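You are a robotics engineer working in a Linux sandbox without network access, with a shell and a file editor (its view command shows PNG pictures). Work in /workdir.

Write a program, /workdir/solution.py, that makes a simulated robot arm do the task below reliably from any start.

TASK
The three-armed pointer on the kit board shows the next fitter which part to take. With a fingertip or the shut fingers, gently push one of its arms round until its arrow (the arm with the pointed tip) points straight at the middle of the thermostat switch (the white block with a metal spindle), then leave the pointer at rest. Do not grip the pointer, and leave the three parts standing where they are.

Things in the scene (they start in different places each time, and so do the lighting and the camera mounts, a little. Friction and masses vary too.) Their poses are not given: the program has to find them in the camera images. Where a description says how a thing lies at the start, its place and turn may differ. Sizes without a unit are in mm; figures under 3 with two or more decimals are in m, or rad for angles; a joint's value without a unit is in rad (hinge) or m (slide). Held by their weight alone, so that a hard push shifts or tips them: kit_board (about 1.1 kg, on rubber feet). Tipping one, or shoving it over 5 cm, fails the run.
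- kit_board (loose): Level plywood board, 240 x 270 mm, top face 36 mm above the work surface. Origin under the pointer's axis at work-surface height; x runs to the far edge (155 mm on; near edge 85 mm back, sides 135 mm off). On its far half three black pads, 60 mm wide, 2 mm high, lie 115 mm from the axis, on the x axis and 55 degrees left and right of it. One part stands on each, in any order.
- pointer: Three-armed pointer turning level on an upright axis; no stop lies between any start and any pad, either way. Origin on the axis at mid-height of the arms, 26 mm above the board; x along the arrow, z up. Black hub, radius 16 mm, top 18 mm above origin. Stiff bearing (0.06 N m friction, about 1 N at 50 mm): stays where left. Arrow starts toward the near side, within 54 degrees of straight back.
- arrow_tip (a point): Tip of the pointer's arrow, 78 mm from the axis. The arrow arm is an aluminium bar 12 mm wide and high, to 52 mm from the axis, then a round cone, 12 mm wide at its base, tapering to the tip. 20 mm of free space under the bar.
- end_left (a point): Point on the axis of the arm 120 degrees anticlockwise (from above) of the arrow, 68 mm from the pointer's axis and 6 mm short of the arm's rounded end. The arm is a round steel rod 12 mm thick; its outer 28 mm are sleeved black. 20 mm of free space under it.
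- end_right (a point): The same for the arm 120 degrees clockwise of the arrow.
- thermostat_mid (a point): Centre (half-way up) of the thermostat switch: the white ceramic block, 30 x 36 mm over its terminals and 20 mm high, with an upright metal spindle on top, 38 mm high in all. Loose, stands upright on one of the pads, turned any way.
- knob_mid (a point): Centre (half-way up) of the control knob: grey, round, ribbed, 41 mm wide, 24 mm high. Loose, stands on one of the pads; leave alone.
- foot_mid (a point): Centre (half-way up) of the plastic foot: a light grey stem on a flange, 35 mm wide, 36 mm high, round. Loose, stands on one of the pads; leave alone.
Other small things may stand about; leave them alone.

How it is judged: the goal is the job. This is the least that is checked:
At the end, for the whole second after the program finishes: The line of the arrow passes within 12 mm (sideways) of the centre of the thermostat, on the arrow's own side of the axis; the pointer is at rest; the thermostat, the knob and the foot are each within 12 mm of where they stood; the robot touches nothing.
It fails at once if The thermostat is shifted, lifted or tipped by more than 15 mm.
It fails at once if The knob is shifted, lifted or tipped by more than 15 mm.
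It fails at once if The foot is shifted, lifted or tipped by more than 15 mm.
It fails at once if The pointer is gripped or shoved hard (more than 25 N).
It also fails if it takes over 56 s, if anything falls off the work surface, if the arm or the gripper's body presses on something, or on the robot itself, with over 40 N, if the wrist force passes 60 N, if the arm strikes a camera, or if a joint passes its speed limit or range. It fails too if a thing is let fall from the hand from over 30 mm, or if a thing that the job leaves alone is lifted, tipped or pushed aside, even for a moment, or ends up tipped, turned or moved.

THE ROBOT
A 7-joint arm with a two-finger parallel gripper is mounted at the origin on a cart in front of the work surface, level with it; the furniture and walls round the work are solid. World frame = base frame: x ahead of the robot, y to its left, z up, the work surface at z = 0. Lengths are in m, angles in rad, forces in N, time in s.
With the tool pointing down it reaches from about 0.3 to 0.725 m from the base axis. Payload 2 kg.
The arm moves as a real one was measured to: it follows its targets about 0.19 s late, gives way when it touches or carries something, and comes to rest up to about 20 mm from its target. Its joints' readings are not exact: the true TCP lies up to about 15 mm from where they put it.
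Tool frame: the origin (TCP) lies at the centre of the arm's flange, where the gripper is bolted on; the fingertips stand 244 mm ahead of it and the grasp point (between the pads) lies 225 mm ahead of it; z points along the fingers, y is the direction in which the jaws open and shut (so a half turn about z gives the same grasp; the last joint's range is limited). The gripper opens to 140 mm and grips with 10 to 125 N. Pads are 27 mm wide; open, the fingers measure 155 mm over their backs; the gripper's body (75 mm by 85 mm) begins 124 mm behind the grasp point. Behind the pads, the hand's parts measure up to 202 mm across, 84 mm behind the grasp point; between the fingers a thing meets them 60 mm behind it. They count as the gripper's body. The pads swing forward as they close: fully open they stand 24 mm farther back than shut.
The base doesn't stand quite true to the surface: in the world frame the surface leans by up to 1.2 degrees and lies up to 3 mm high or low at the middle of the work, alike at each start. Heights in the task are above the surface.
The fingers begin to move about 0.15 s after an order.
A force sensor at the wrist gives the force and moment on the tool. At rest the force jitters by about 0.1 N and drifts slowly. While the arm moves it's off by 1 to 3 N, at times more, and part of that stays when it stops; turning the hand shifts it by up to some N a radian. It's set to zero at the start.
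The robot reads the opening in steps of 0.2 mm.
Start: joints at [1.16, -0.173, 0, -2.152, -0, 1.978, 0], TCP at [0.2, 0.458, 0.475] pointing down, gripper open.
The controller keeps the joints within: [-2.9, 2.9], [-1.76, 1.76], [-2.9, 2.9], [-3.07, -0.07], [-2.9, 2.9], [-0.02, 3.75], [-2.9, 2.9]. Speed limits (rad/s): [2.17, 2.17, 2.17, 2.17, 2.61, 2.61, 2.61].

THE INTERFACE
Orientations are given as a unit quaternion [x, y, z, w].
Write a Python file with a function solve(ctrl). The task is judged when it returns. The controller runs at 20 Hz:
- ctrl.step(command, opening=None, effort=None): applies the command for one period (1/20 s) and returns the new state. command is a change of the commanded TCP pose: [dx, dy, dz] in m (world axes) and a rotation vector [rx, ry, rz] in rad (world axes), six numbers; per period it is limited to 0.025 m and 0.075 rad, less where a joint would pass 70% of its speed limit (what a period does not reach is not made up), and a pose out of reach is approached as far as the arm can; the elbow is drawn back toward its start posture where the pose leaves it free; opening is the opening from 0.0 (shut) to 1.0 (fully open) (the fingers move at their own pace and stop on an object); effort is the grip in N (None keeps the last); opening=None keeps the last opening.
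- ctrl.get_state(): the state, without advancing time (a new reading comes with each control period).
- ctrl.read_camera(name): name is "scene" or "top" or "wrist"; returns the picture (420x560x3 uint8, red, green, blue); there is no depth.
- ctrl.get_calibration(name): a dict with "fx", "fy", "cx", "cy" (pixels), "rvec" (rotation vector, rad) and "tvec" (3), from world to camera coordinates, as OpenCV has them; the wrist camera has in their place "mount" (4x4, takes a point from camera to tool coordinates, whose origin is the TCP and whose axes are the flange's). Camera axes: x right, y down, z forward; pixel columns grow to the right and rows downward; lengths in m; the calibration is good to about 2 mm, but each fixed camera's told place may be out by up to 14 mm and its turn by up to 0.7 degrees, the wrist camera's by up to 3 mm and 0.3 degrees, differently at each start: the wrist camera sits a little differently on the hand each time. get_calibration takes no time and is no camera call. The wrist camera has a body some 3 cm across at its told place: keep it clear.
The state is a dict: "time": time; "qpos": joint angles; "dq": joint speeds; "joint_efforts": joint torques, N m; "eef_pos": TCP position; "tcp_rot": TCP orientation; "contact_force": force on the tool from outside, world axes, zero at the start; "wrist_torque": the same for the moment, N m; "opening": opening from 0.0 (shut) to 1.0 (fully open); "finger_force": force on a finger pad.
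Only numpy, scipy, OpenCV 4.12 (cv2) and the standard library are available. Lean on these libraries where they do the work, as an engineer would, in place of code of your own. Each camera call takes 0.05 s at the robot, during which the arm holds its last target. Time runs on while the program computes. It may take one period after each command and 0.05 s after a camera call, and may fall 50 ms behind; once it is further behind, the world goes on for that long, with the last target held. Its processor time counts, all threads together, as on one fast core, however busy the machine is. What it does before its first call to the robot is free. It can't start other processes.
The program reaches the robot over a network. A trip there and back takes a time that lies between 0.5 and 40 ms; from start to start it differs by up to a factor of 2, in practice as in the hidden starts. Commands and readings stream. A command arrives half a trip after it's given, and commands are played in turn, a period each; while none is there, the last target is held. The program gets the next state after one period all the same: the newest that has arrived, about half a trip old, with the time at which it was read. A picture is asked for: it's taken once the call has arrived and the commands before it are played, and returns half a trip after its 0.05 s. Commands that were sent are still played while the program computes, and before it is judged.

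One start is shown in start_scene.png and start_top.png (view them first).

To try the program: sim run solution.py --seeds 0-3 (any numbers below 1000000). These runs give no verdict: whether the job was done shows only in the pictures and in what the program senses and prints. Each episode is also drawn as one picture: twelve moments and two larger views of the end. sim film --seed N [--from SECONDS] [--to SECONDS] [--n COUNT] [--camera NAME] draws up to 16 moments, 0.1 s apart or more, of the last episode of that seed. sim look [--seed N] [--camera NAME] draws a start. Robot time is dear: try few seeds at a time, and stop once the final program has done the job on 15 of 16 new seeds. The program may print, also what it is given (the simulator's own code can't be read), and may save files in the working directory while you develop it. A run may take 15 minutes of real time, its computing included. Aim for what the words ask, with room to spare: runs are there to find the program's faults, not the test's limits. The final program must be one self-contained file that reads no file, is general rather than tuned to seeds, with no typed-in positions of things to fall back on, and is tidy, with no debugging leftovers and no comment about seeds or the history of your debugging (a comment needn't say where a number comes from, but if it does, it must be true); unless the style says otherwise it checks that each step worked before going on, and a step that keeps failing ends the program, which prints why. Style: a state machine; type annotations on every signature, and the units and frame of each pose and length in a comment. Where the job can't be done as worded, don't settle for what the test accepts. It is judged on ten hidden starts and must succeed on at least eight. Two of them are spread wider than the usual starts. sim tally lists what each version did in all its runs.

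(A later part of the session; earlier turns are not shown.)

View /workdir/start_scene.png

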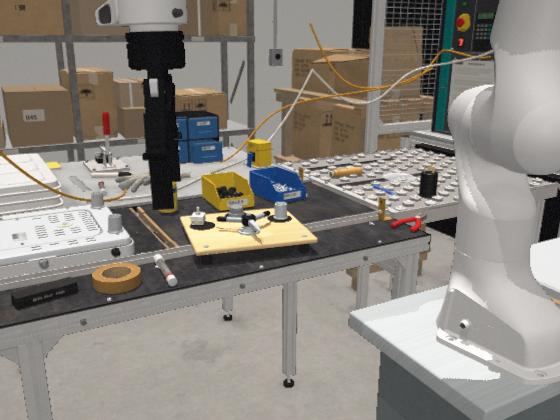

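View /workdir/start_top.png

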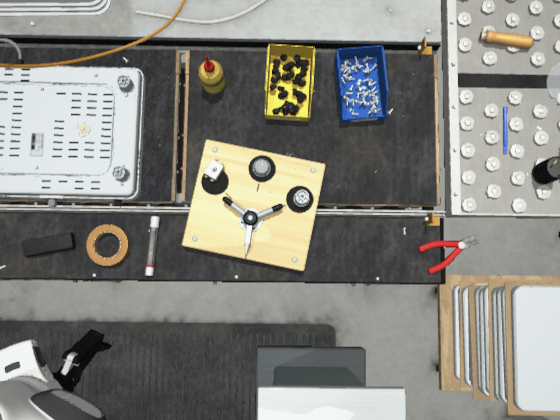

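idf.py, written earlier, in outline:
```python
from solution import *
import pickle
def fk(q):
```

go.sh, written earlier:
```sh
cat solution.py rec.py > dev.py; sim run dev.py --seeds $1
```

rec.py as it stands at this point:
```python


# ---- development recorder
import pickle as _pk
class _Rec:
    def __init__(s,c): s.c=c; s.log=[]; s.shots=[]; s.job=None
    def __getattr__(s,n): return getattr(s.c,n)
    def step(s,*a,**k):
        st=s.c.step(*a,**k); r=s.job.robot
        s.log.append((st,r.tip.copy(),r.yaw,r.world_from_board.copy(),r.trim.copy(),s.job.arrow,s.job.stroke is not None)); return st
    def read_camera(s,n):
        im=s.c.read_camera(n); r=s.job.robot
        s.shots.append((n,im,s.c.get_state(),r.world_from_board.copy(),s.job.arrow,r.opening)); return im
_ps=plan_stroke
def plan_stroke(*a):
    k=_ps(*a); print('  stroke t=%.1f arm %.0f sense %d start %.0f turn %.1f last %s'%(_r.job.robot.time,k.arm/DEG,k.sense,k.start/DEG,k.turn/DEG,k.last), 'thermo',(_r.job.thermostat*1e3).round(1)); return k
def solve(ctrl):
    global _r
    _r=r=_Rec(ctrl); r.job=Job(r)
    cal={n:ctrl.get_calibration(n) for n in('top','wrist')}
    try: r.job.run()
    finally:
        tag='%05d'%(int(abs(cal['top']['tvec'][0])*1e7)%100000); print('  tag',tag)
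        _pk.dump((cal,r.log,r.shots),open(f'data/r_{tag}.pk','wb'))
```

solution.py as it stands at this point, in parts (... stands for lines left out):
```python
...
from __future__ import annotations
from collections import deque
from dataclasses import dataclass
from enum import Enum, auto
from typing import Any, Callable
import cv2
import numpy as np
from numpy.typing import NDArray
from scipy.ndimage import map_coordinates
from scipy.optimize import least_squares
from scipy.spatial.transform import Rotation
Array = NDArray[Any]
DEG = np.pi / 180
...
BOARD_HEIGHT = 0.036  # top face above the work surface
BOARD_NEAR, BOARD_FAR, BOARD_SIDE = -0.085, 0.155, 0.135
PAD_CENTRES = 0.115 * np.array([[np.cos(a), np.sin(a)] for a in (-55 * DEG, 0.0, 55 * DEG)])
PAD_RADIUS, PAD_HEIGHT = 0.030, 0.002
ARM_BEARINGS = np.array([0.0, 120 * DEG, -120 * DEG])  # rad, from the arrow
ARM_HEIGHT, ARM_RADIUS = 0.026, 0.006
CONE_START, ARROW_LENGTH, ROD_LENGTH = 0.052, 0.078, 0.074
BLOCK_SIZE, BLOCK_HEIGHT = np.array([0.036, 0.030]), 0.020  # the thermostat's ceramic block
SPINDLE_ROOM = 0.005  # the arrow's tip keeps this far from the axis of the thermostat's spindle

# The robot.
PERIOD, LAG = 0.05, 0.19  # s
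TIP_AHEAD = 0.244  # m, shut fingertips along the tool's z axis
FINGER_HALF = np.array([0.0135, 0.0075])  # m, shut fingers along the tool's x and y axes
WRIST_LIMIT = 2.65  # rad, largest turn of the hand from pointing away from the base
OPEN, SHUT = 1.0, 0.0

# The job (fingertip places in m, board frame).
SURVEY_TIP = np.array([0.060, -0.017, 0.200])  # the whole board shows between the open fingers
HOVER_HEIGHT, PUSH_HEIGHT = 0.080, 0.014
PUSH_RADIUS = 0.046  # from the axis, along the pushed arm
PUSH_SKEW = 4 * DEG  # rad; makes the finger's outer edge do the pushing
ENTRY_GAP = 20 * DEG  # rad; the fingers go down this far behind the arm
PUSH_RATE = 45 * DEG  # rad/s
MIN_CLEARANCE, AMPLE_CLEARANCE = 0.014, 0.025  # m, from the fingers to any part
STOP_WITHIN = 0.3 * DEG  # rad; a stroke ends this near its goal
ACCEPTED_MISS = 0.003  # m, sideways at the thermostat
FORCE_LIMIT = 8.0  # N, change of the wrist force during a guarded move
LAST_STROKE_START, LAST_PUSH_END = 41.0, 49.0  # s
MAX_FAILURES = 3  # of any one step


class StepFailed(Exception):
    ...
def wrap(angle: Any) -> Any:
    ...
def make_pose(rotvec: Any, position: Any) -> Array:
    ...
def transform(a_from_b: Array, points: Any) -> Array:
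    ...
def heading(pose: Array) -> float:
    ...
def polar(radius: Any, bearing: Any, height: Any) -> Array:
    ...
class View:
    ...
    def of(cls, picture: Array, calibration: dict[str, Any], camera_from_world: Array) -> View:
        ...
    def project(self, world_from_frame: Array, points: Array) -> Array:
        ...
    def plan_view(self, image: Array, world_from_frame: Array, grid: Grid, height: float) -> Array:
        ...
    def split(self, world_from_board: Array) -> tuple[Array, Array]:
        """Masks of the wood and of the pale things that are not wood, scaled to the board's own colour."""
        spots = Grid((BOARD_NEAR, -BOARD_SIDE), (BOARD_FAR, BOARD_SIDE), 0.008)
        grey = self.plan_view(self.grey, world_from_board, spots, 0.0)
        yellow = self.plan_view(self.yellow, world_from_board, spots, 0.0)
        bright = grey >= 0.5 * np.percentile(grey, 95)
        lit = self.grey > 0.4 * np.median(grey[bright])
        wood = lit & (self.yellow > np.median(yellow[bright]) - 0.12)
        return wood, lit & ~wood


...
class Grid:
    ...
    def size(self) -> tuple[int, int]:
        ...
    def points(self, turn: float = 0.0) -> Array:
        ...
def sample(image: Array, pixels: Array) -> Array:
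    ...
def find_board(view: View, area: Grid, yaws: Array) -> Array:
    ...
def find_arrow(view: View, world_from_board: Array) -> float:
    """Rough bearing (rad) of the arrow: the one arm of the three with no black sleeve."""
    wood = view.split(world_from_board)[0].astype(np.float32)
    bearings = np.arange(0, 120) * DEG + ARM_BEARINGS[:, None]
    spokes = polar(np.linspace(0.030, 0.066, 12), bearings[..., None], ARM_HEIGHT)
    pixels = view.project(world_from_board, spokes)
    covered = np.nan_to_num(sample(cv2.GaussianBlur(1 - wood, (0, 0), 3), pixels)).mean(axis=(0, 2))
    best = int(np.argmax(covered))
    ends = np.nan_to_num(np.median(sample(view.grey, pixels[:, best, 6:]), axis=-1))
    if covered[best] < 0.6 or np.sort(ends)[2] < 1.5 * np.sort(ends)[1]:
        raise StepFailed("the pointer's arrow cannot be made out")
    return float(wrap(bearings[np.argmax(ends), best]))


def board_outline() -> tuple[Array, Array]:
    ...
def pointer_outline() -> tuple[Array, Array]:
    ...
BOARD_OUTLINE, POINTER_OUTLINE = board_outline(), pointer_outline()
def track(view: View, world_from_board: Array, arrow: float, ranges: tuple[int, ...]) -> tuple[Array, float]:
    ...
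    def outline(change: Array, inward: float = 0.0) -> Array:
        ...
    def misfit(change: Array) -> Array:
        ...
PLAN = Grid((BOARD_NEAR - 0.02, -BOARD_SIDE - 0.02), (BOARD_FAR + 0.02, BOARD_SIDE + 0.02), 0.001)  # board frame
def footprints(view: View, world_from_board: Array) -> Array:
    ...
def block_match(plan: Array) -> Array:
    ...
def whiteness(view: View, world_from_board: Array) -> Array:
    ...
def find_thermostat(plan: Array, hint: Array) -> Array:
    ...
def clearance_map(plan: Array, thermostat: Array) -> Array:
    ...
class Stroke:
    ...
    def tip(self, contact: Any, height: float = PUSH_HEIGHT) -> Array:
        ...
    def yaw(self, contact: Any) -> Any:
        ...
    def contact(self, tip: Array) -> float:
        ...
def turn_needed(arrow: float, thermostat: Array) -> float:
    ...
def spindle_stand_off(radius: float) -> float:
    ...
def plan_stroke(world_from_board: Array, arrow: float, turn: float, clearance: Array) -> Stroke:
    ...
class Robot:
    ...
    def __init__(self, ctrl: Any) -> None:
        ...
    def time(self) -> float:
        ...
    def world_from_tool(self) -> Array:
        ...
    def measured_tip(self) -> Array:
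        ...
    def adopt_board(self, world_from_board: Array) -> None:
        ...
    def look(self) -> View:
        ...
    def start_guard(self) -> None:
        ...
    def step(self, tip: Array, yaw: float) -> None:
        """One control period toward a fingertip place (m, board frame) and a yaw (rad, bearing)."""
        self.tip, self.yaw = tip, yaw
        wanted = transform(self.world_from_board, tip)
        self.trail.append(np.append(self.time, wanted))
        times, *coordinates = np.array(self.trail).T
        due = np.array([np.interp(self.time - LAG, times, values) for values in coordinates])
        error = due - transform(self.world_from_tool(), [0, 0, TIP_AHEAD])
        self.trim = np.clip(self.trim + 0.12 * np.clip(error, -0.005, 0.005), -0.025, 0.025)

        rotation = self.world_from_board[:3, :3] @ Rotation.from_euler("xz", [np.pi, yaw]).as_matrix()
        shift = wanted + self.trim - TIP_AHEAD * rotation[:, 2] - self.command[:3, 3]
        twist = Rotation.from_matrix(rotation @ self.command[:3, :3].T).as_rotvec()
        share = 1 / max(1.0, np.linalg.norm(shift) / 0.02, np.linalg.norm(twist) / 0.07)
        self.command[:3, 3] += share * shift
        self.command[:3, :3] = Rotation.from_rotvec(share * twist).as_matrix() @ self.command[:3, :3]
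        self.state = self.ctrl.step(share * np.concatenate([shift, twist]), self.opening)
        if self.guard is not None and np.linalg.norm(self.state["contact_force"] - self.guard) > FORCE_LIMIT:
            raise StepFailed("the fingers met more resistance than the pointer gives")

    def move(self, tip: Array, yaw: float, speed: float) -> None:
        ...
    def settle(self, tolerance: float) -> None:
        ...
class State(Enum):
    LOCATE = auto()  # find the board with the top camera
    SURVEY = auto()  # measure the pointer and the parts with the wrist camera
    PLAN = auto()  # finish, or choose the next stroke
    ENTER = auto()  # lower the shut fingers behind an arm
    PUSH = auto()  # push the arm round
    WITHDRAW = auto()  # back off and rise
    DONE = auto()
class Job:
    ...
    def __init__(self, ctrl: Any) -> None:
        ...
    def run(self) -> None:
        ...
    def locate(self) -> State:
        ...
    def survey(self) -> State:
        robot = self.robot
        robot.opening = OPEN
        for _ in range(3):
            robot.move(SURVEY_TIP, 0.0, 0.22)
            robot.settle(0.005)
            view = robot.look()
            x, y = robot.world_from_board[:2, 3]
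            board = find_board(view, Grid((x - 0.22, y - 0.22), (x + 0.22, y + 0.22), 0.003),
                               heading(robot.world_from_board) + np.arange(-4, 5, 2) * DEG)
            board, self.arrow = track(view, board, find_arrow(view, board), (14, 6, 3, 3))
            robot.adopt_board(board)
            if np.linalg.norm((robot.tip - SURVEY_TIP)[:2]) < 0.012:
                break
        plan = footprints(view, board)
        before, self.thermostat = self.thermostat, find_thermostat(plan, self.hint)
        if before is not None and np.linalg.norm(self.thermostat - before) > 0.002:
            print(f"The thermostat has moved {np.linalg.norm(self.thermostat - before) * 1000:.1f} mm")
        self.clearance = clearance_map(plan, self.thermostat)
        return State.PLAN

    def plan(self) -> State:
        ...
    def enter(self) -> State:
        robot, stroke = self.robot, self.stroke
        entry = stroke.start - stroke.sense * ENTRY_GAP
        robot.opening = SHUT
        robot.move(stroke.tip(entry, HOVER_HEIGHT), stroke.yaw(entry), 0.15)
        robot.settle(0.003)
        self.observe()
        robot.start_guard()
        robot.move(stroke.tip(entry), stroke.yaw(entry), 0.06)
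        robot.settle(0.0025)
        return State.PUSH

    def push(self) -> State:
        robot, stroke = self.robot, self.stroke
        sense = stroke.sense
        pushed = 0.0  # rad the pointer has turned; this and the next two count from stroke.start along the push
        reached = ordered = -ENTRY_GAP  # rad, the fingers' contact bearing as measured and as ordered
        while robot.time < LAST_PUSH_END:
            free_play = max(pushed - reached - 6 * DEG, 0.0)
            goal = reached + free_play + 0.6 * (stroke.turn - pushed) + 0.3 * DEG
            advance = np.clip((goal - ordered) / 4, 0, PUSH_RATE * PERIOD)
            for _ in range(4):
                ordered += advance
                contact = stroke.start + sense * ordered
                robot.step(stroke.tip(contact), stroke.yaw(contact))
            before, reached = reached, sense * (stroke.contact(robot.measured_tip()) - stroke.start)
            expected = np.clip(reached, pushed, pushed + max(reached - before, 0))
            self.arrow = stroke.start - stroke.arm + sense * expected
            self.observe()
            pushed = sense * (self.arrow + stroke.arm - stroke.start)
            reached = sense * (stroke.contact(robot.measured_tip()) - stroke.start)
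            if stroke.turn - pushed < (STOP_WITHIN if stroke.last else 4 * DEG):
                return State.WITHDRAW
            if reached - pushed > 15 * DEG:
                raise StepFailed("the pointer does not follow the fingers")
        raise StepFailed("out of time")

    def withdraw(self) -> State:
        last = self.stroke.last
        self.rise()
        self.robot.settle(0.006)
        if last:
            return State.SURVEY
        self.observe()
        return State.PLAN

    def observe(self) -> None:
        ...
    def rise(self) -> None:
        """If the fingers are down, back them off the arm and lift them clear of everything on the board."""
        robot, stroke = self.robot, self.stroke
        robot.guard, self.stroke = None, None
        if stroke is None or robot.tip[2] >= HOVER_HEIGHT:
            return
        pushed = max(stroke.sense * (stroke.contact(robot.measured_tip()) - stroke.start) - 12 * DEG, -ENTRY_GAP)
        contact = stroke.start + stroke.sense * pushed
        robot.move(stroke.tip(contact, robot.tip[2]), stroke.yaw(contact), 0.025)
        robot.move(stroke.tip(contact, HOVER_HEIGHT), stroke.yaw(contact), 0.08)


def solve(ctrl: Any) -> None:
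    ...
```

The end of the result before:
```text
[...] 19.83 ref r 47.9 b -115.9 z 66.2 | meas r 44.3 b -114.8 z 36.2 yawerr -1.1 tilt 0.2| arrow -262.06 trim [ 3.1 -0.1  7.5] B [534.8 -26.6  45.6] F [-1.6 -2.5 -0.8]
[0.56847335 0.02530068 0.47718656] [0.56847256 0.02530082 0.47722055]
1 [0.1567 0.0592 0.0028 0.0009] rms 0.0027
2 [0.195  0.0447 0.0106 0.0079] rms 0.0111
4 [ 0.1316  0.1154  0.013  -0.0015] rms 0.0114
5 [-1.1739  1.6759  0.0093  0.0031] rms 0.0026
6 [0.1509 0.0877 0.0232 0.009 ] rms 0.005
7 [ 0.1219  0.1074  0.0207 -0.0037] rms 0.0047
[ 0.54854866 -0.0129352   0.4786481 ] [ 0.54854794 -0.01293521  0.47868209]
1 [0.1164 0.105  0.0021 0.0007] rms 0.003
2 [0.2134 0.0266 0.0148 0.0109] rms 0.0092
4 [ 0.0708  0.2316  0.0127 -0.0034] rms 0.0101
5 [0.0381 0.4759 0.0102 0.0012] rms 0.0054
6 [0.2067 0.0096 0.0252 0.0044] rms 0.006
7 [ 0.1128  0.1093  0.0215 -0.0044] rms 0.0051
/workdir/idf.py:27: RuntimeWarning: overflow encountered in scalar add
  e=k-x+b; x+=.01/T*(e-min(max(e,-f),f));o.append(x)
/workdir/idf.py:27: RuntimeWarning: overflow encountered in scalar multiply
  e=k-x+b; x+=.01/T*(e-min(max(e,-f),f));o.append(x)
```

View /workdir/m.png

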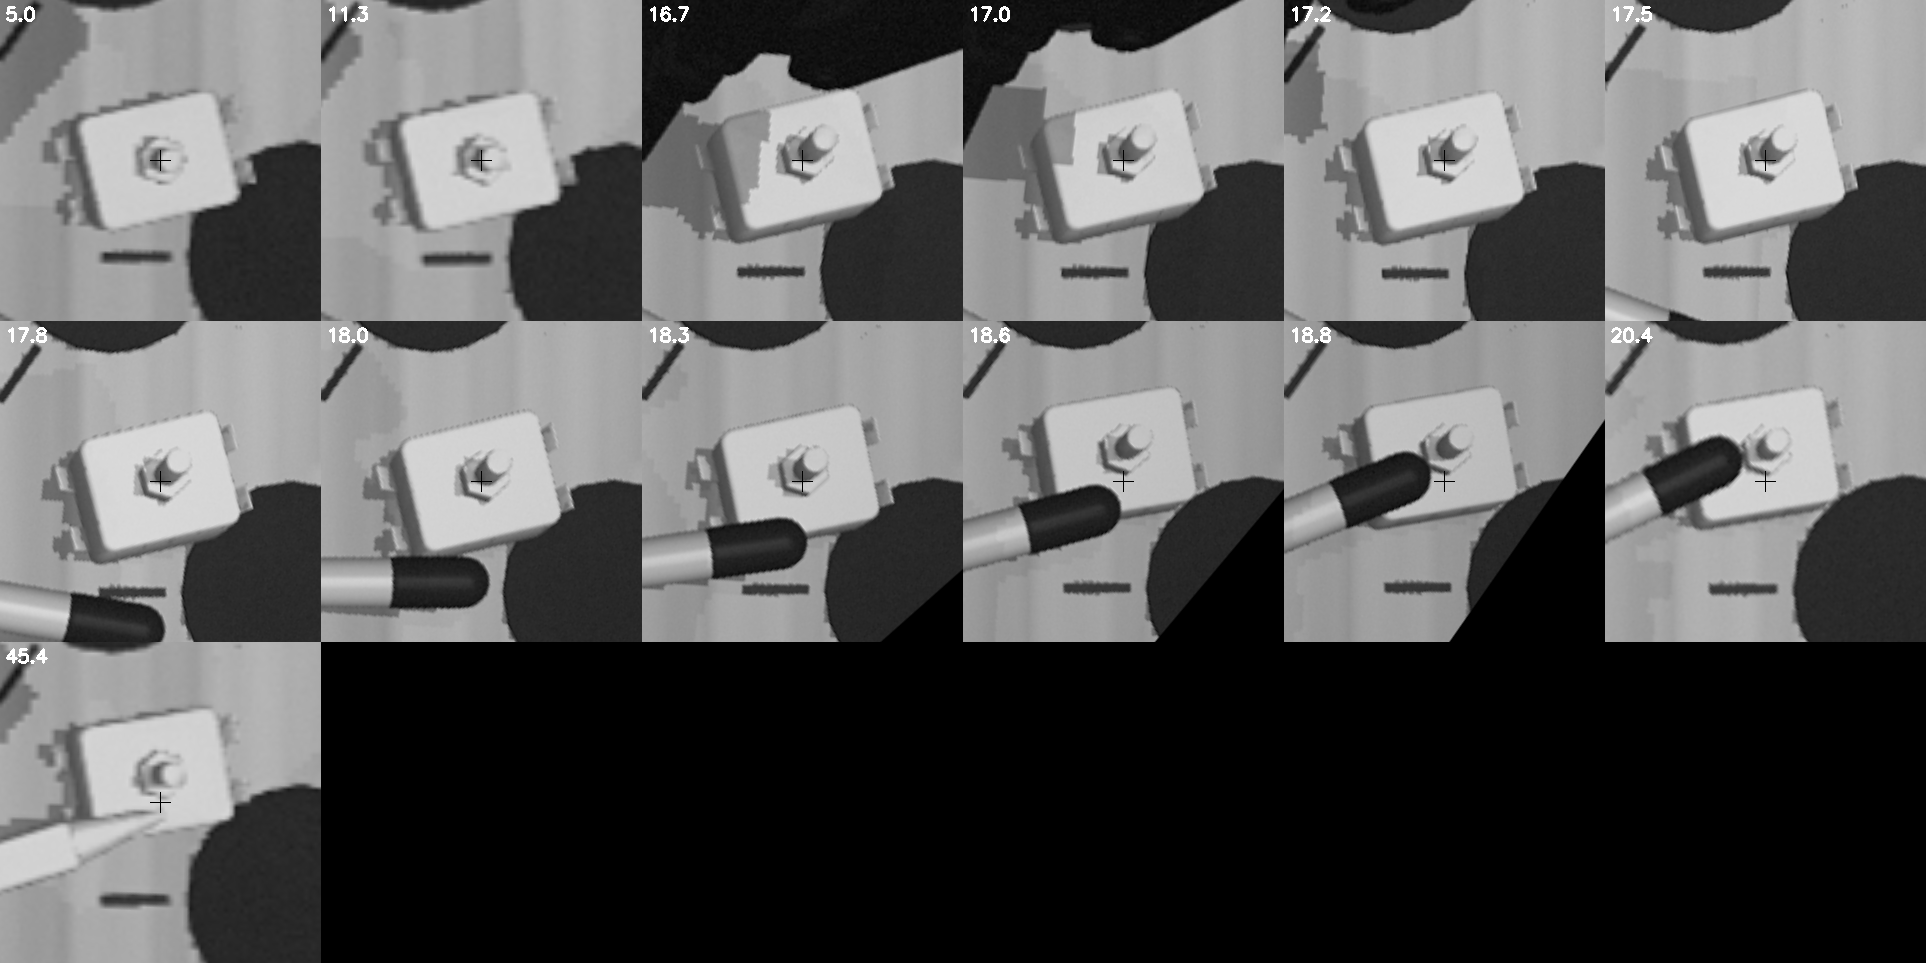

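```bash
cd /workdir; cat > idf2.py <<'E'
from idf import *
img=np.full((1400,1900,3),255,'u1')
tag='89848'
cal,log,shots=pickle.load(open(f'data/r_{tag}.pk','rb'))
t=[];qc=[];q=[]
for st,tip,yaw,B,trim,a,_ in log[60:]:
    R=B[:3,:3]@Rotation.from_euler('xz',[np.pi,yaw]).as_matrix();p=transform(B,tip)+trim-TIP_AHEAD*R[:,2]
    x=st['qpos'].copy()
    for _ in range(3):
        T,J=fk(x); J[:,2]=0; x+=np.linalg.pinv(J)@np.r_[p-T[:3,3],Rotation.from_matrix(R@T[:3,:3].T).as_rotvec()]
    t.append(st['time']);qc.append(x);q.append(st['qpos'])
t,qc,q=map(np.array,(t,qc,q))
for A in(qc,q): A[:,0]+=q[:,2]
for k,j in enumerate((0,1,3,4,5,6)):
    y0=115+230*k; X=(t-t[0])/(t[-1]-t[0])*1900
    for v in(-.02,-.01,0,.01,.02): cv2.line(img,(0,int(y0-v*3500)),(1900,int(y0-v*3500)),(200,200,200) if v else (0,0,0))
    e=np.interp(t-.16,t,qc[:,j])-q[:,j]; v=np.gradient(q[:,j],t)
    cv2.polylines(img,[np.c_[X,y0-np.clip(e*3500,-110,110)].astype('i4')],0,(0,0,255),2)
    cv2.polylines(img,[np.c_[X,y0-np.clip(v*600,-110,110)].astype('i4')],0,(255,0,0))
    cv2.putText(img,f'j{j+1}',(5,y0-80),0,.8,(0,0,0),2)
cv2.imwrite('m.png',img)
E
python3 idf2.py
```

View /workdir/m.png

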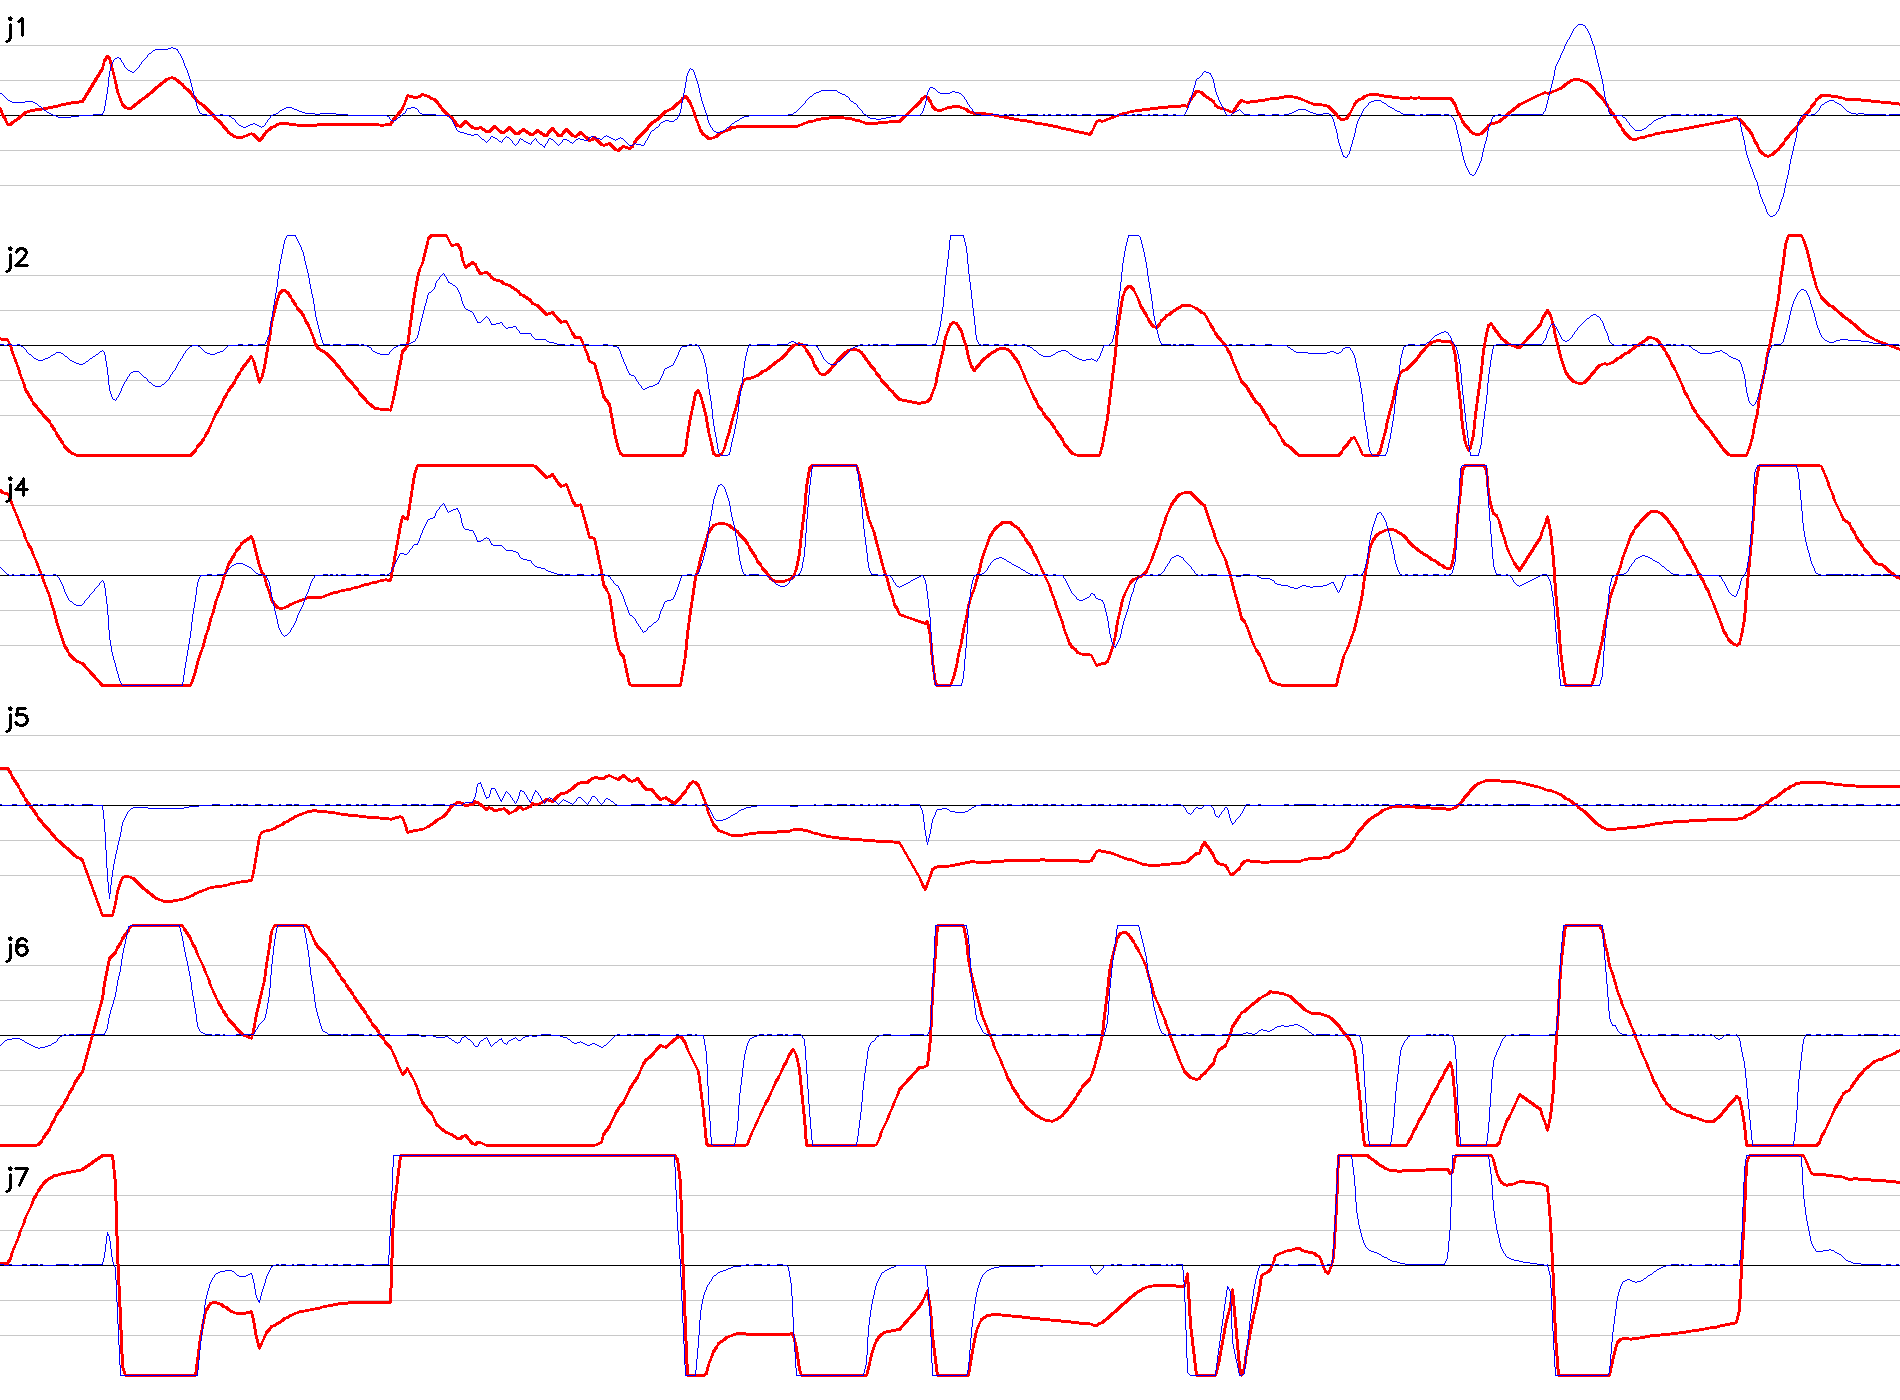

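```bash
cd /workdir; cat > v.py <<'E'
from solution import *
import pickle,sys
def tp(s): return make_pose(Rotation.from_quat(s['tcp_rot']).as_rotvec(),s['eef_pos'])
cal,log,shots=pickle.load(open('data/r_89848.pk','rb'))
S=[s for s in shots if s[0]=='wrist' and s[5]==1]; o=[]
for n,im,st,B,a,op in (S[0],S[2],S[-1]):
    v=View.of(im,cal['wrist'],np.linalg.inv(tp(st)@cal['wrist']['mount']))
    w,p=v.split(B); sl=np.s_[20:300,150:480]
    g=cv2.applyColorMap(np.clip(np.log(v.grey/16+1e-3)/np.log(16)*255,0,255).astype('u1'),cv2.COLORMAP_TURBO)
    o.append(np.hstack([im[...,::-1][sl],g[sl],np.dstack([p*255,w*160,w*200]).astype('u1')[sl]]))
bar=cv2.applyColorMap(np.tile(np.linspace(0,255,990).astype('u1'),(20,1)),cv2.COLORMAP_TURBO)
for x in (20,30,40,50,60,80,100,150,200): cv2.putText(bar,str(x),(int(np.log(x/16)/np.log(16)*990),15),0,.5,(255,255,255))
cv2.imwrite('m.png',cv2.resize(np.vstack(o+[bar]),None,fx=1.7,fy=1.7))
E
python3 v.py
```

View /workdir/m.png

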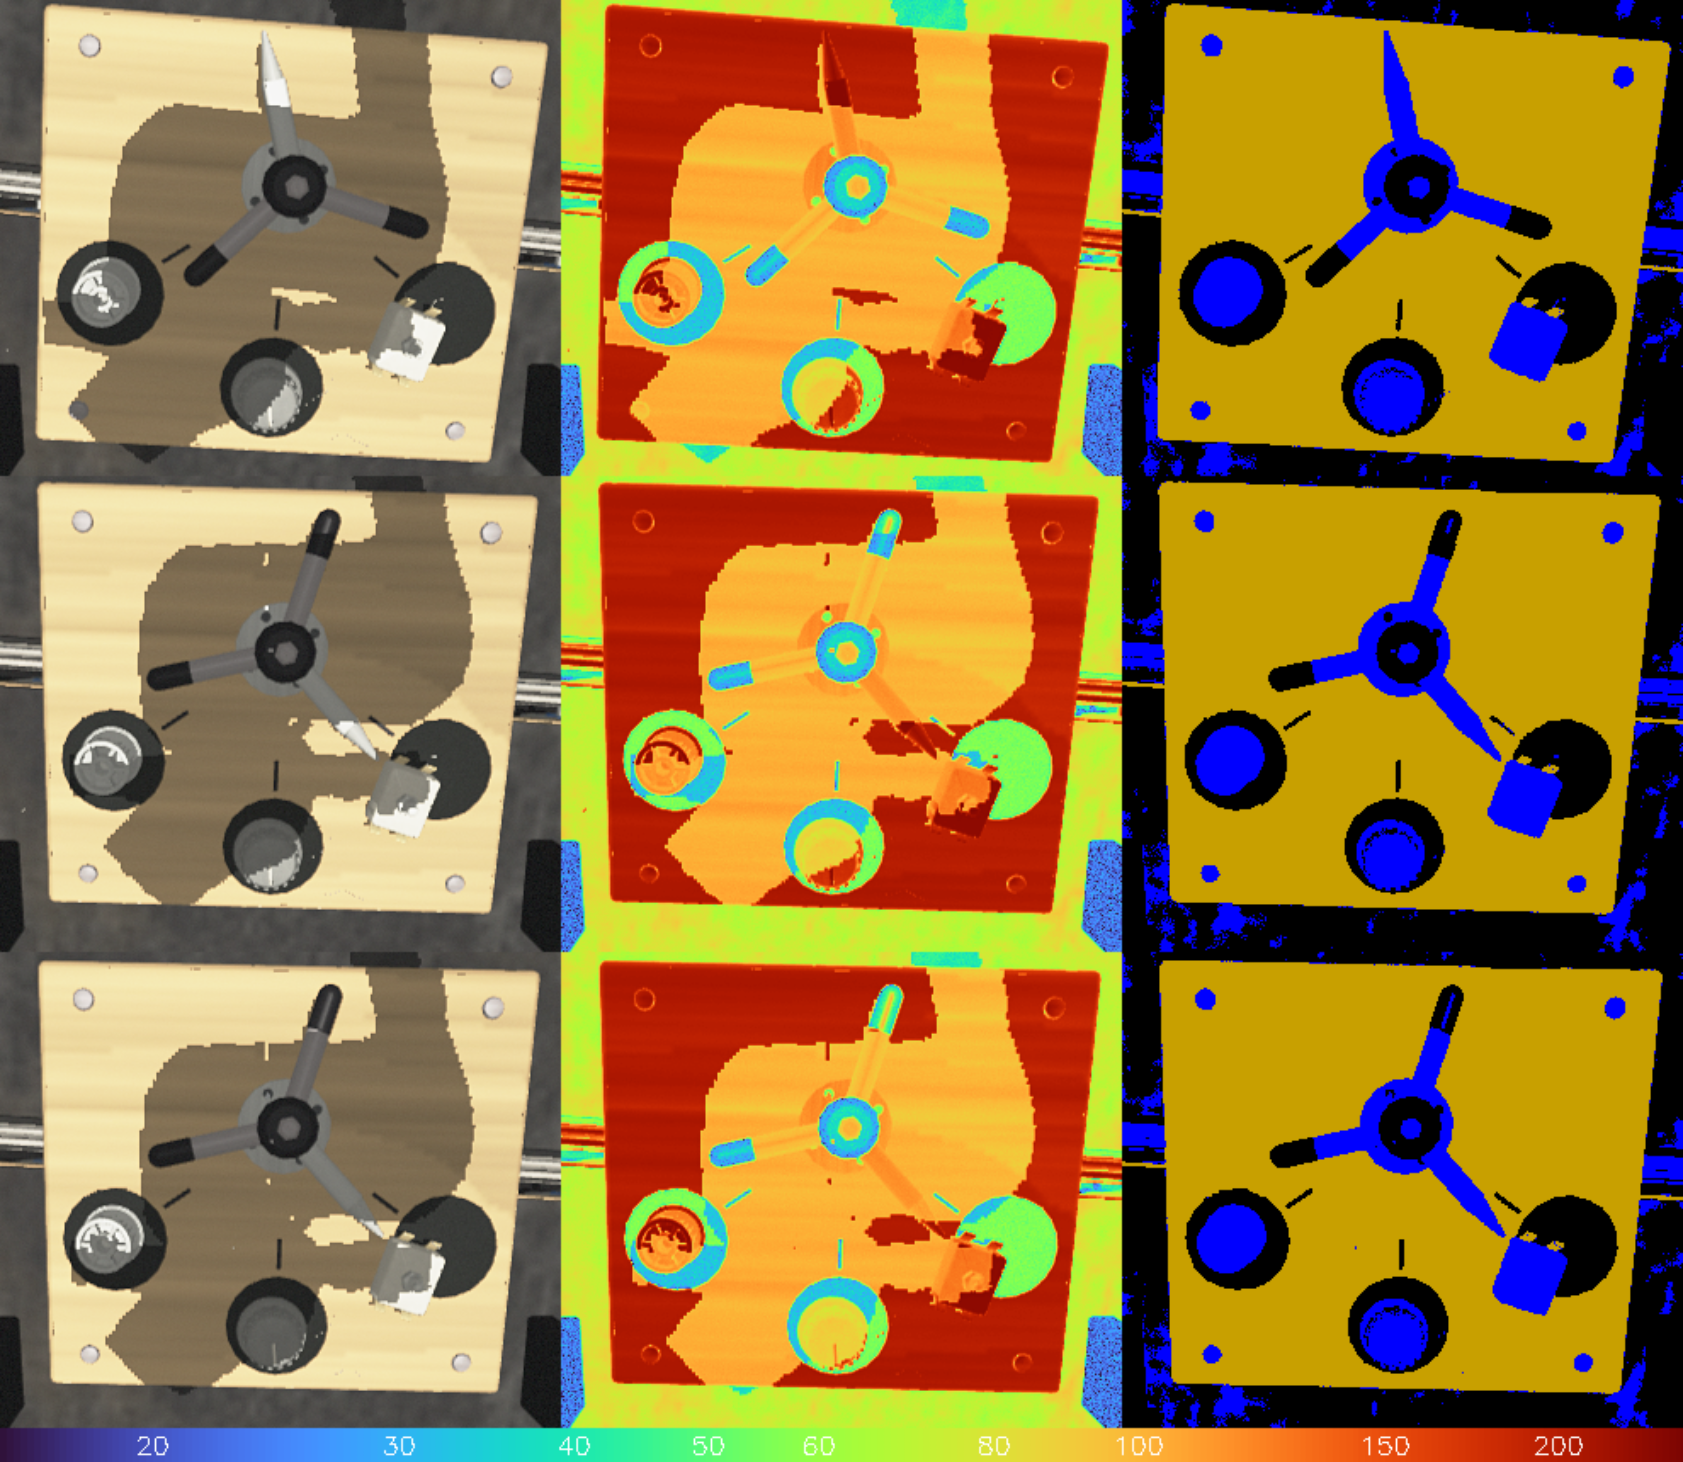

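```bash
cd /workdir; python3 - <<'E'
s=open('solution.py').read()
def rep(a,b):
    global s
    assert s.count(a)==1,a
    s=s.replace(a,b)
rep('''        bright = grey >= 0.5 * np.percentile(grey, 95)
        lit = self.grey > 0.4 * np.median(grey[bright])
        wood = lit & (self.yellow > np.median(yellow[bright]) - 0.12)
        return wood, lit & ~wood
''','''        lit_wood = np.percentile(grey, 90)
        pad_rims = polar(0.9 * PAD_RADIUS, np.arange(24)[:, None] * 15 * DEG, PAD_HEIGHT)
        pad_rims = pad_rims + np.pad(PAD_CENTRES, ((0, 0), (0, 1)))
        pad = np.median(np.nan_to_num(sample(self.grey, self.project(world_from_board, pad_rims))))
        wood = (self.grey > 0.24 * lit_wood) & (self.yellow > np.median(yellow[grey >= 0.4 * lit_wood]) - 0.12)
        return wood, ~wood & (self.grey > max(0.33 * lit_wood, 1.3 * pad))
''')
rep('''    ends = np.nan_to_num(np.median(sample(view.grey, pixels[:, best, 6:]), axis=-1))
    if covered[best] < 0.6 or np.sort(ends)[2] < 1.5 * np.sort(ends)[1]:
        raise StepFailed("the pointer's arrow cannot be made out")
    return float(wrap(bearings[np.argmax(ends), best]))
''','''    arms = bearings[:, best]
    ends = polar(np.linspace(0.050, 0.058, 5)[:, None], arms[:, None, None] + np.linspace(-3.5, 3.5, 7) * DEG,
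                 ARM_HEIGHT)
    shade = np.percentile(np.nan_to_num(sample(view.grey, view.project(world_from_board, ends))), 30, axis=(1, 2))
    if covered[best] < 0.6 or shade.max() < 1.3 * np.median(shade):
        raise StepFailed("the pointer's arrow cannot be made out")
    return float(wrap(arms[np.argmax(shade)]))
''')
rep("PERIOD, LAG = 0.05, 0.19  # s","PERIOD = 0.05  # s\nLAG = 0.25  # s, from an order to the reading that shows it done\nTRIM_GAIN, TRIM_TIME = 3.0, 0.9  # gain and time constant (s) of the feedback on the fingertips' place")
rep("self.trim = np.clip(self.trim + 0.12 * np.clip(error, -0.005, 0.005), -0.025, 0.025)",
    "self.trim += (TRIM_GAIN * np.clip(error, -0.008, 0.008) - self.trim) * PERIOD / TRIM_TIME")
rep("PUSH_RADIUS = 0.046","PUSH_RADIUS = 0.048")
rep("ENTRY_GAP = 20","ENTRY_GAP = 22")
rep("PUSH_RATE = 45 * DEG  # rad/s","PUSH_RATE, CREEP_RATE = 55 * DEG, 2.5 * DEG  # rad/s\nSLOWING_TIME = 0.9  # s; in between, the rate is the angle still to go over this")
rep("STOP_WITHIN = 0.3 * DEG  # rad; a stroke ends this near its goal","STOP_EARLY = 0.5 * DEG  # rad; about what the pointer runs on while the arm stops")
a=s.index("        pushed = 0.0  # rad the");b=s.index("            if reached - pushed > 15")
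s=s[:a]+'''        pushed = 0.0  # rad the pointer has turned; this and the next two count from stroke.start along the push
        reached = ordered = -ENTRY_GAP  # rad, the fingers' contact bearing as measured and as ordered
        while robot.time < LAST_PUSH_END:
            to_go = stroke.turn - pushed + max(pushed - reached - 5 * DEG, 0.0)
            rate = np.clip(to_go / SLOWING_TIME - CREEP_RATE, CREEP_RATE, PUSH_RATE)
            for _ in range(4 if to_go > 12 * DEG else 2):
                ordered += rate * PERIOD
                contact = stroke.start + sense * ordered
                robot.step(stroke.tip(contact), stroke.yaw(contact))
            before, reached = reached, sense * (stroke.contact(robot.measured_tip()) - stroke.start)
            expected = np.clip(reached, pushed, pushed + max(reached - before, 0))
            self.arrow = stroke.start - stroke.arm + sense * expected
            self.observe()
            pushed = sense * (self.arrow + stroke.arm - stroke.start)
            reached = sense * (stroke.contact(robot.measured_tip()) - stroke.start)
            if stroke.turn - pushed < (STOP_EARLY if stroke.last else 8 * DEG):
                return State.WITHDRAW
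'''+s[b:]
rep("robot.settle(0.005)","robot.settle(0.010)")
rep("robot.settle(0.003)","robot.settle(0.006)")
rep("robot.settle(0.0025)","robot.settle(0.006)")
rep("self.robot.settle(0.006)\n        if last","self.robot.settle(0.015)\n        if last")
rep('''        robot.move(stroke.tip(contact, robot.tip[2]), stroke.yaw(contact), 0.025)
''','''        robot.step(stroke.tip(contact, robot.tip[2]), stroke.yaw(contact))
        robot.move(robot.tip, robot.yaw, 0.025)
''')
open('solution.py','w').write(s)
E
mkdir -p tops; for s in $(seq 0 199); do p=$(sim look --seed $s --camera top | awk '{print $2}'); mv $p tops/$s.png; done
cat > st.py <<'E'
from solution import *
import pickle
cal=pickle.load(open('data/r_89848.pk','rb'))[0]['top']; R=[]
for s in range(200):
    im=cv2.imread(f'tops/{s}.png')[...,::-1]
    v=View.of(im,cal,make_pose(cal['rvec'],cal['tvec']))
    try:
        B=find_board(v,Grid((0.25,-0.5),(0.9,0.5),0.004),np.arange(-60,61,4)*DEG); h=whiteness(v,B)
        a=find_arrow(v,B)
        try: B,a=track(v,B,a,(4,3))
        except StepFailed: pass
        p=footprints(v,B); xy=PLAN.points(); m=block_match(p)+h
        i=np.unravel_index(m.argmax(),m.shape); th=xy[i]
        on=(np.linalg.norm(xy,axis=-1)>.07)&(xy[...,0]>-.08)&(xy[...,0]<.15)&(abs(xy[...,1])<.13)
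        d=np.linalg.norm(xy-th,axis=-1); mar=h[d<.005].max()-h[(d>.03)&on].max()
        r=np.hypot(*th);b=np.arctan2(th[1],th[0]);k=np.linalg.norm(PAD_CENTRES-th,axis=1)
        R.append((s,r*1e3,b/DEG,wrap(b-a)/DEG,k.min()*1e3,wrap((k.argmin()-1)*55*DEG-b)/DEG,mar,B[0,3],B[1,3],heading(B)/DEG))
    except StepFailed as e: print(s,e)
R=np.array(R);np.set_printoptions(suppress=True,precision=2,linewidth=150);print(R.min(0),R.max(0));print('seed r bearing turn paddist padrel margin');print(R[R[:,1]<96][:,:7]);print(R[R[:,6]<.05][:,:7]);np.save('R.npy',R)
E
python3 st.py
```

```bash
cd /workdir; sh go.sh 3,23
```

```text
2 the pointer's arrow cannot be made out
3 the pointer's arrow cannot be made out
4 the pointer's arrow cannot be made out
5 the pointer's arrow cannot be made out
6 the pointer's arrow cannot be made out
7 the pointer's arrow cannot be made out
8 the pointer's arrow cannot be made out
9 the pointer's arrow cannot be made out
10 the pointer's arrow cannot be made out
12 the pointer's arrow cannot be made out
13 the pointer's arrow cannot be made out
15 the pointer's arrow cannot be made out
16 the pointer's arrow cannot be made out
17 the pointer's arrow cannot be made out
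18 the pointer's arrow cannot be made out
19 the pointer's arrow cannot be made out
20 the pointer's arrow cannot be made out
21 the pointer's arrow cannot be made out
22 the pointer's arrow cannot be made out
23 the pointer's arrow cannot be made out
24 the pointer's arrow cannot be made out
25 the pointer's arrow cannot be made out
26 the pointer's arrow cannot be made out
28 the pointer's arrow cannot be made out
29 the pointer's arrow cannot be made out
30 the pointer's arrow cannot be made out
31 the pointer's arrow cannot be made out
33 the pointer's arrow cannot be made out
34 the pointer's arrow cannot be made out
35 the pointer's arrow cannot be made out
36 the pointer's arrow cannot be made out
37 the pointer's arrow cannot be made out
38 the pointer's arrow cannot be made out
39 the pointer's arrow cannot be made out
40 the pointer's arrow cannot be made out
41 the pointer's arrow cannot be made out
42 the pointer's arrow cannot be made out
43 the pointer's arrow cannot be made out
44 the pointer's arrow cannot be made out
45 the pointer's arrow cannot be made out
46 the pointer's arrow cannot be made out
47 the pointer's arrow cannot be made out
48 the pointer's arrow cannot be made out
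49 the pointer's arrow cannot be made out
50 the pointer's arrow cannot be made out
51 the pointer's arrow cannot be made out
54 the pointer's arrow cannot be made out
55 the pointer's arrow cannot be made out
57 the pointer's arrow cannot be made out
58 the pointer's arrow cannot be made out
59 the pointer's arrow cannot be made out
60 the pointer's arrow cannot be made out
61 the pointer's arrow cannot be made out
62 the pointer's arrow cannot be made out
63 the pointer's arrow cannot be made out
64 the pointer's arrow cannot be made out
65 the pointer's arrow cannot be made out
66 the pointer's arrow cannot be made out
67 the pointer's arrow cannot be made out
68 the pointer's arrow cannot be made out
69 the pointer's arrow cannot be made out
70 the pointer's arrow cannot be made out
71 the pointer's arrow cannot be made out
72 the pointer's arrow cannot be made out
73 the pointer's arrow cannot be made out
74 the pointer's arrow cannot be made out
75 the pointer's arrow cannot be made out
76 the pointer's arrow cannot be made out
77 the pointer's arrow cannot be made out
78 the pointer's arrow cannot be made out
79 the pointer's arrow cannot be made out
81 the pointer's arrow cannot be made out
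82 the pointer's arrow cannot be made out
83 the pointer's arrow cannot be made out
85 the pointer's arrow cannot be made out
86 the pointer's arrow cannot be made out
87 the pointer's arrow cannot be made out
92 the pointer's arrow cannot be made out
93 the pointer's arrow cannot be made out
94 the pointer's arrow cannot be made out
95 the pointer's arrow cannot be made out
96 the pointer's arrow cannot be made out
97 the pointer's arrow cannot be made out
98 the pointer's arrow cannot be made out
99 the pointer's arrow cannot be made out
100 the pointer's arrow cannot be made out
101 the pointer's arrow cannot be made out
102 the pointer's arrow cannot be made out
103 the pointer's arrow cannot be made out
105 the pointer's arrow cannot be made out
106 the pointer's arrow cannot be made out
107 the pointer's arrow cannot be made out
108 the pointer's arrow cannot be made out
110 the pointer's arrow cannot be made out
112 the pointer's arrow cannot be made out
113 the pointer's arrow cannot be made out
114 the pointer's arrow cannot be made out
116 the pointer's arrow cannot be made out
118 the pointer's arrow cannot be made out
119 the pointer's arrow cannot be made out
120 the pointer's arrow cannot be made out
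121 the pointer's arrow cannot be made out
122 the pointer's arrow cannot be made out
125 the pointer's arrow cannot be made out
126 the pointer's arrow cannot be made out
127 the pointer's arrow cannot be made out
128 the pointer's arrow cannot be made out
130 the pointer's arrow cannot be made out
131 the pointer's arrow cannot be made out
132 the pointer's arrow cannot be made out
133 the pointer's arrow cannot be made out
134 the pointer's arrow cannot be made out
135 the pointer's arrow cannot be made out
136 the pointer's arrow cannot be made out
137 the pointer's arrow cannot be made out
138 the pointer's arrow cannot be made out
141 the pointer's arrow cannot be made out
142 the pointer's arrow cannot be made out
143 the pointer's arrow cannot be made out
144 the pointer's arrow cannot be made out
146 the pointer's arrow cannot be made out
149 the pointer's arrow cannot be made out
150 the pointer's arrow cannot be made out
151 the pointer's arrow cannot be made out
152 the pointer's arrow cannot be made out
153 the pointer's arrow cannot be made out
154 the pointer's arrow cannot be made out
156 the pointer's arrow cannot be made out
157 the pointer's arrow cannot be made out
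158 the pointer's arrow cannot be made out
159 the pointer's arrow cannot be made out
160 the pointer's arrow cannot be made out
162 the pointer's arrow cannot be made out
163 the pointer's arrow cannot be made out
165 the pointer's arrow cannot be made out
167 the pointer's arrow cannot be made out
168 the pointer's arrow cannot be made out
169 the pointer's arrow cannot be made out
171 the pointer's arrow cannot be made out
172 the pointer's arrow cannot be made out
173 the pointer's arrow cannot be made out
174 the pointer's arrow cannot be made out
175 the pointer's arrow cannot be made out
176 the pointer's arrow cannot be made out
177 the pointer's arrow cannot be made out
178 the pointer's arrow cannot be made out
179 the pointer's arrow cannot be made out
180 the pointer's arrow cannot be made out
181 the pointer's arrow cannot be made out
182 the pointer's arrow cannot be made out
183 the pointer's arrow cannot be made out
184 the pointer's arrow cannot be made out
185 the pointer's arrow cannot be made out
186 the pointer's arrow cannot be made out
188 the pointer's arrow cannot be made out
189 the pointer's arrow cannot be made out
190 the pointer's arrow cannot be made out
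191 the pointer's arrow cannot be made out
192 the pointer's arrow cannot be made out
193 the pointer's arrow cannot be made out
194 the pointer's arrow cannot be made out
196 the pointer's arrow cannot be made out
197 the pointer's arrow cannot be made out
198 the pointer's arrow cannot be made out
199 the pointer's arrow cannot be made out
[   0.     81.04 -124.06 -179.55    1.2   -56.68    0.1     0.46   -0.07  -14.78] [195.   133.96 111.68 177.35 116.3   69.06   0.26   0.53   0.23  13.3 ]
seed r bearing turn paddist padrel margin
[[   1.     85.7  -124.06   88.23  116.3    69.06    0.16]
 [  27.     94.25 -107.28   97.83   94.06   52.28    0.17]
 [  52.     87.62  -38.05  151.9    40.32  -16.95    0.2 ]
 [  84.     82.87   98.33  -40.78   78.91  -43.33    0.13]
 [  89.     83.82   72.65  -82.1    43.35  -17.65    0.14]
 [ 109.     92.61  -65.1   154.59   28.83   10.1     0.13]
 [ 115.     86.82   65.5  -152.4    33.6   -10.5     0.1 ]
 [ 117.     93.61 -108.05   90.98   95.1    53.05    0.16]
 [ 123.     94.2   -80.84   67.02   50.98   25.84    0.21]
 [ 124.     94.87   57.48 -144.25   20.63   -2.48    0.17]
 [ 139.     89.32  111.68  -24.83   99.59  -56.68    0.14]
 [ 140.     87.6   -71.36  146.73   39.58   16.36    0.19]
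 [ 148.     84.17   80.43 -150.95   53.16  -25.43    0.18]
 [ 166.     81.04   15.75 -162.01   43.05  -15.75    0.17]]
[]
```

```text
seed 3: ran (21.29 s, 0.63 s of it while the program computed)
  peaks (forces smoothed over 0.04 s; joint_speed as a share of its limit): {'wrist_N': 2.1, 'joint_speed': 0.49}
  printed:
      stroke t=3.1 arm -120 sense -1 start 76 turn 154.3 last True thermo [81.4 72.4]
    Done: the arrow is -0.0 deg (0.0 mm) off the middle of the thermostat, which stands 109 mm from the axis
      tag 89848
seed 23: ran (38.26 s, 0.42 s of it while the program computed)
  peaks (forces smoothed over 0.04 s; joint_speed as a share of its limit): {'wrist_N': 3.18, 'joint_speed': 0.5}
  printed:
      stroke t=3.1 arm 120 sense -1 start -40 turn 89.0 last False thermo [60.1 52.3]
      stroke t=11.3 arm 0 sense -1 start 117 turn 54.0 last False thermo [60.1 52.3]
      stroke t=22.4 arm -120 sense -1 start -51 turn 24.7 last True thermo [60.1 52.3]
    35.6 s: SURVEY failed: the pointer's arrow cannot be made out
    36.3 s: SURVEY failed: the pointer's arrow cannot be made out
    36.9 s: SURVEY failed: the pointer's arrow cannot be made out
    Giving up: the pointer's arrow cannot be made out
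      tag 19137
seed 3 drawn, picture: /workdir/pics/film_7_3.png
seed 23 drawn, picture: /workdir/pics/film_7_23.png
2 run
```

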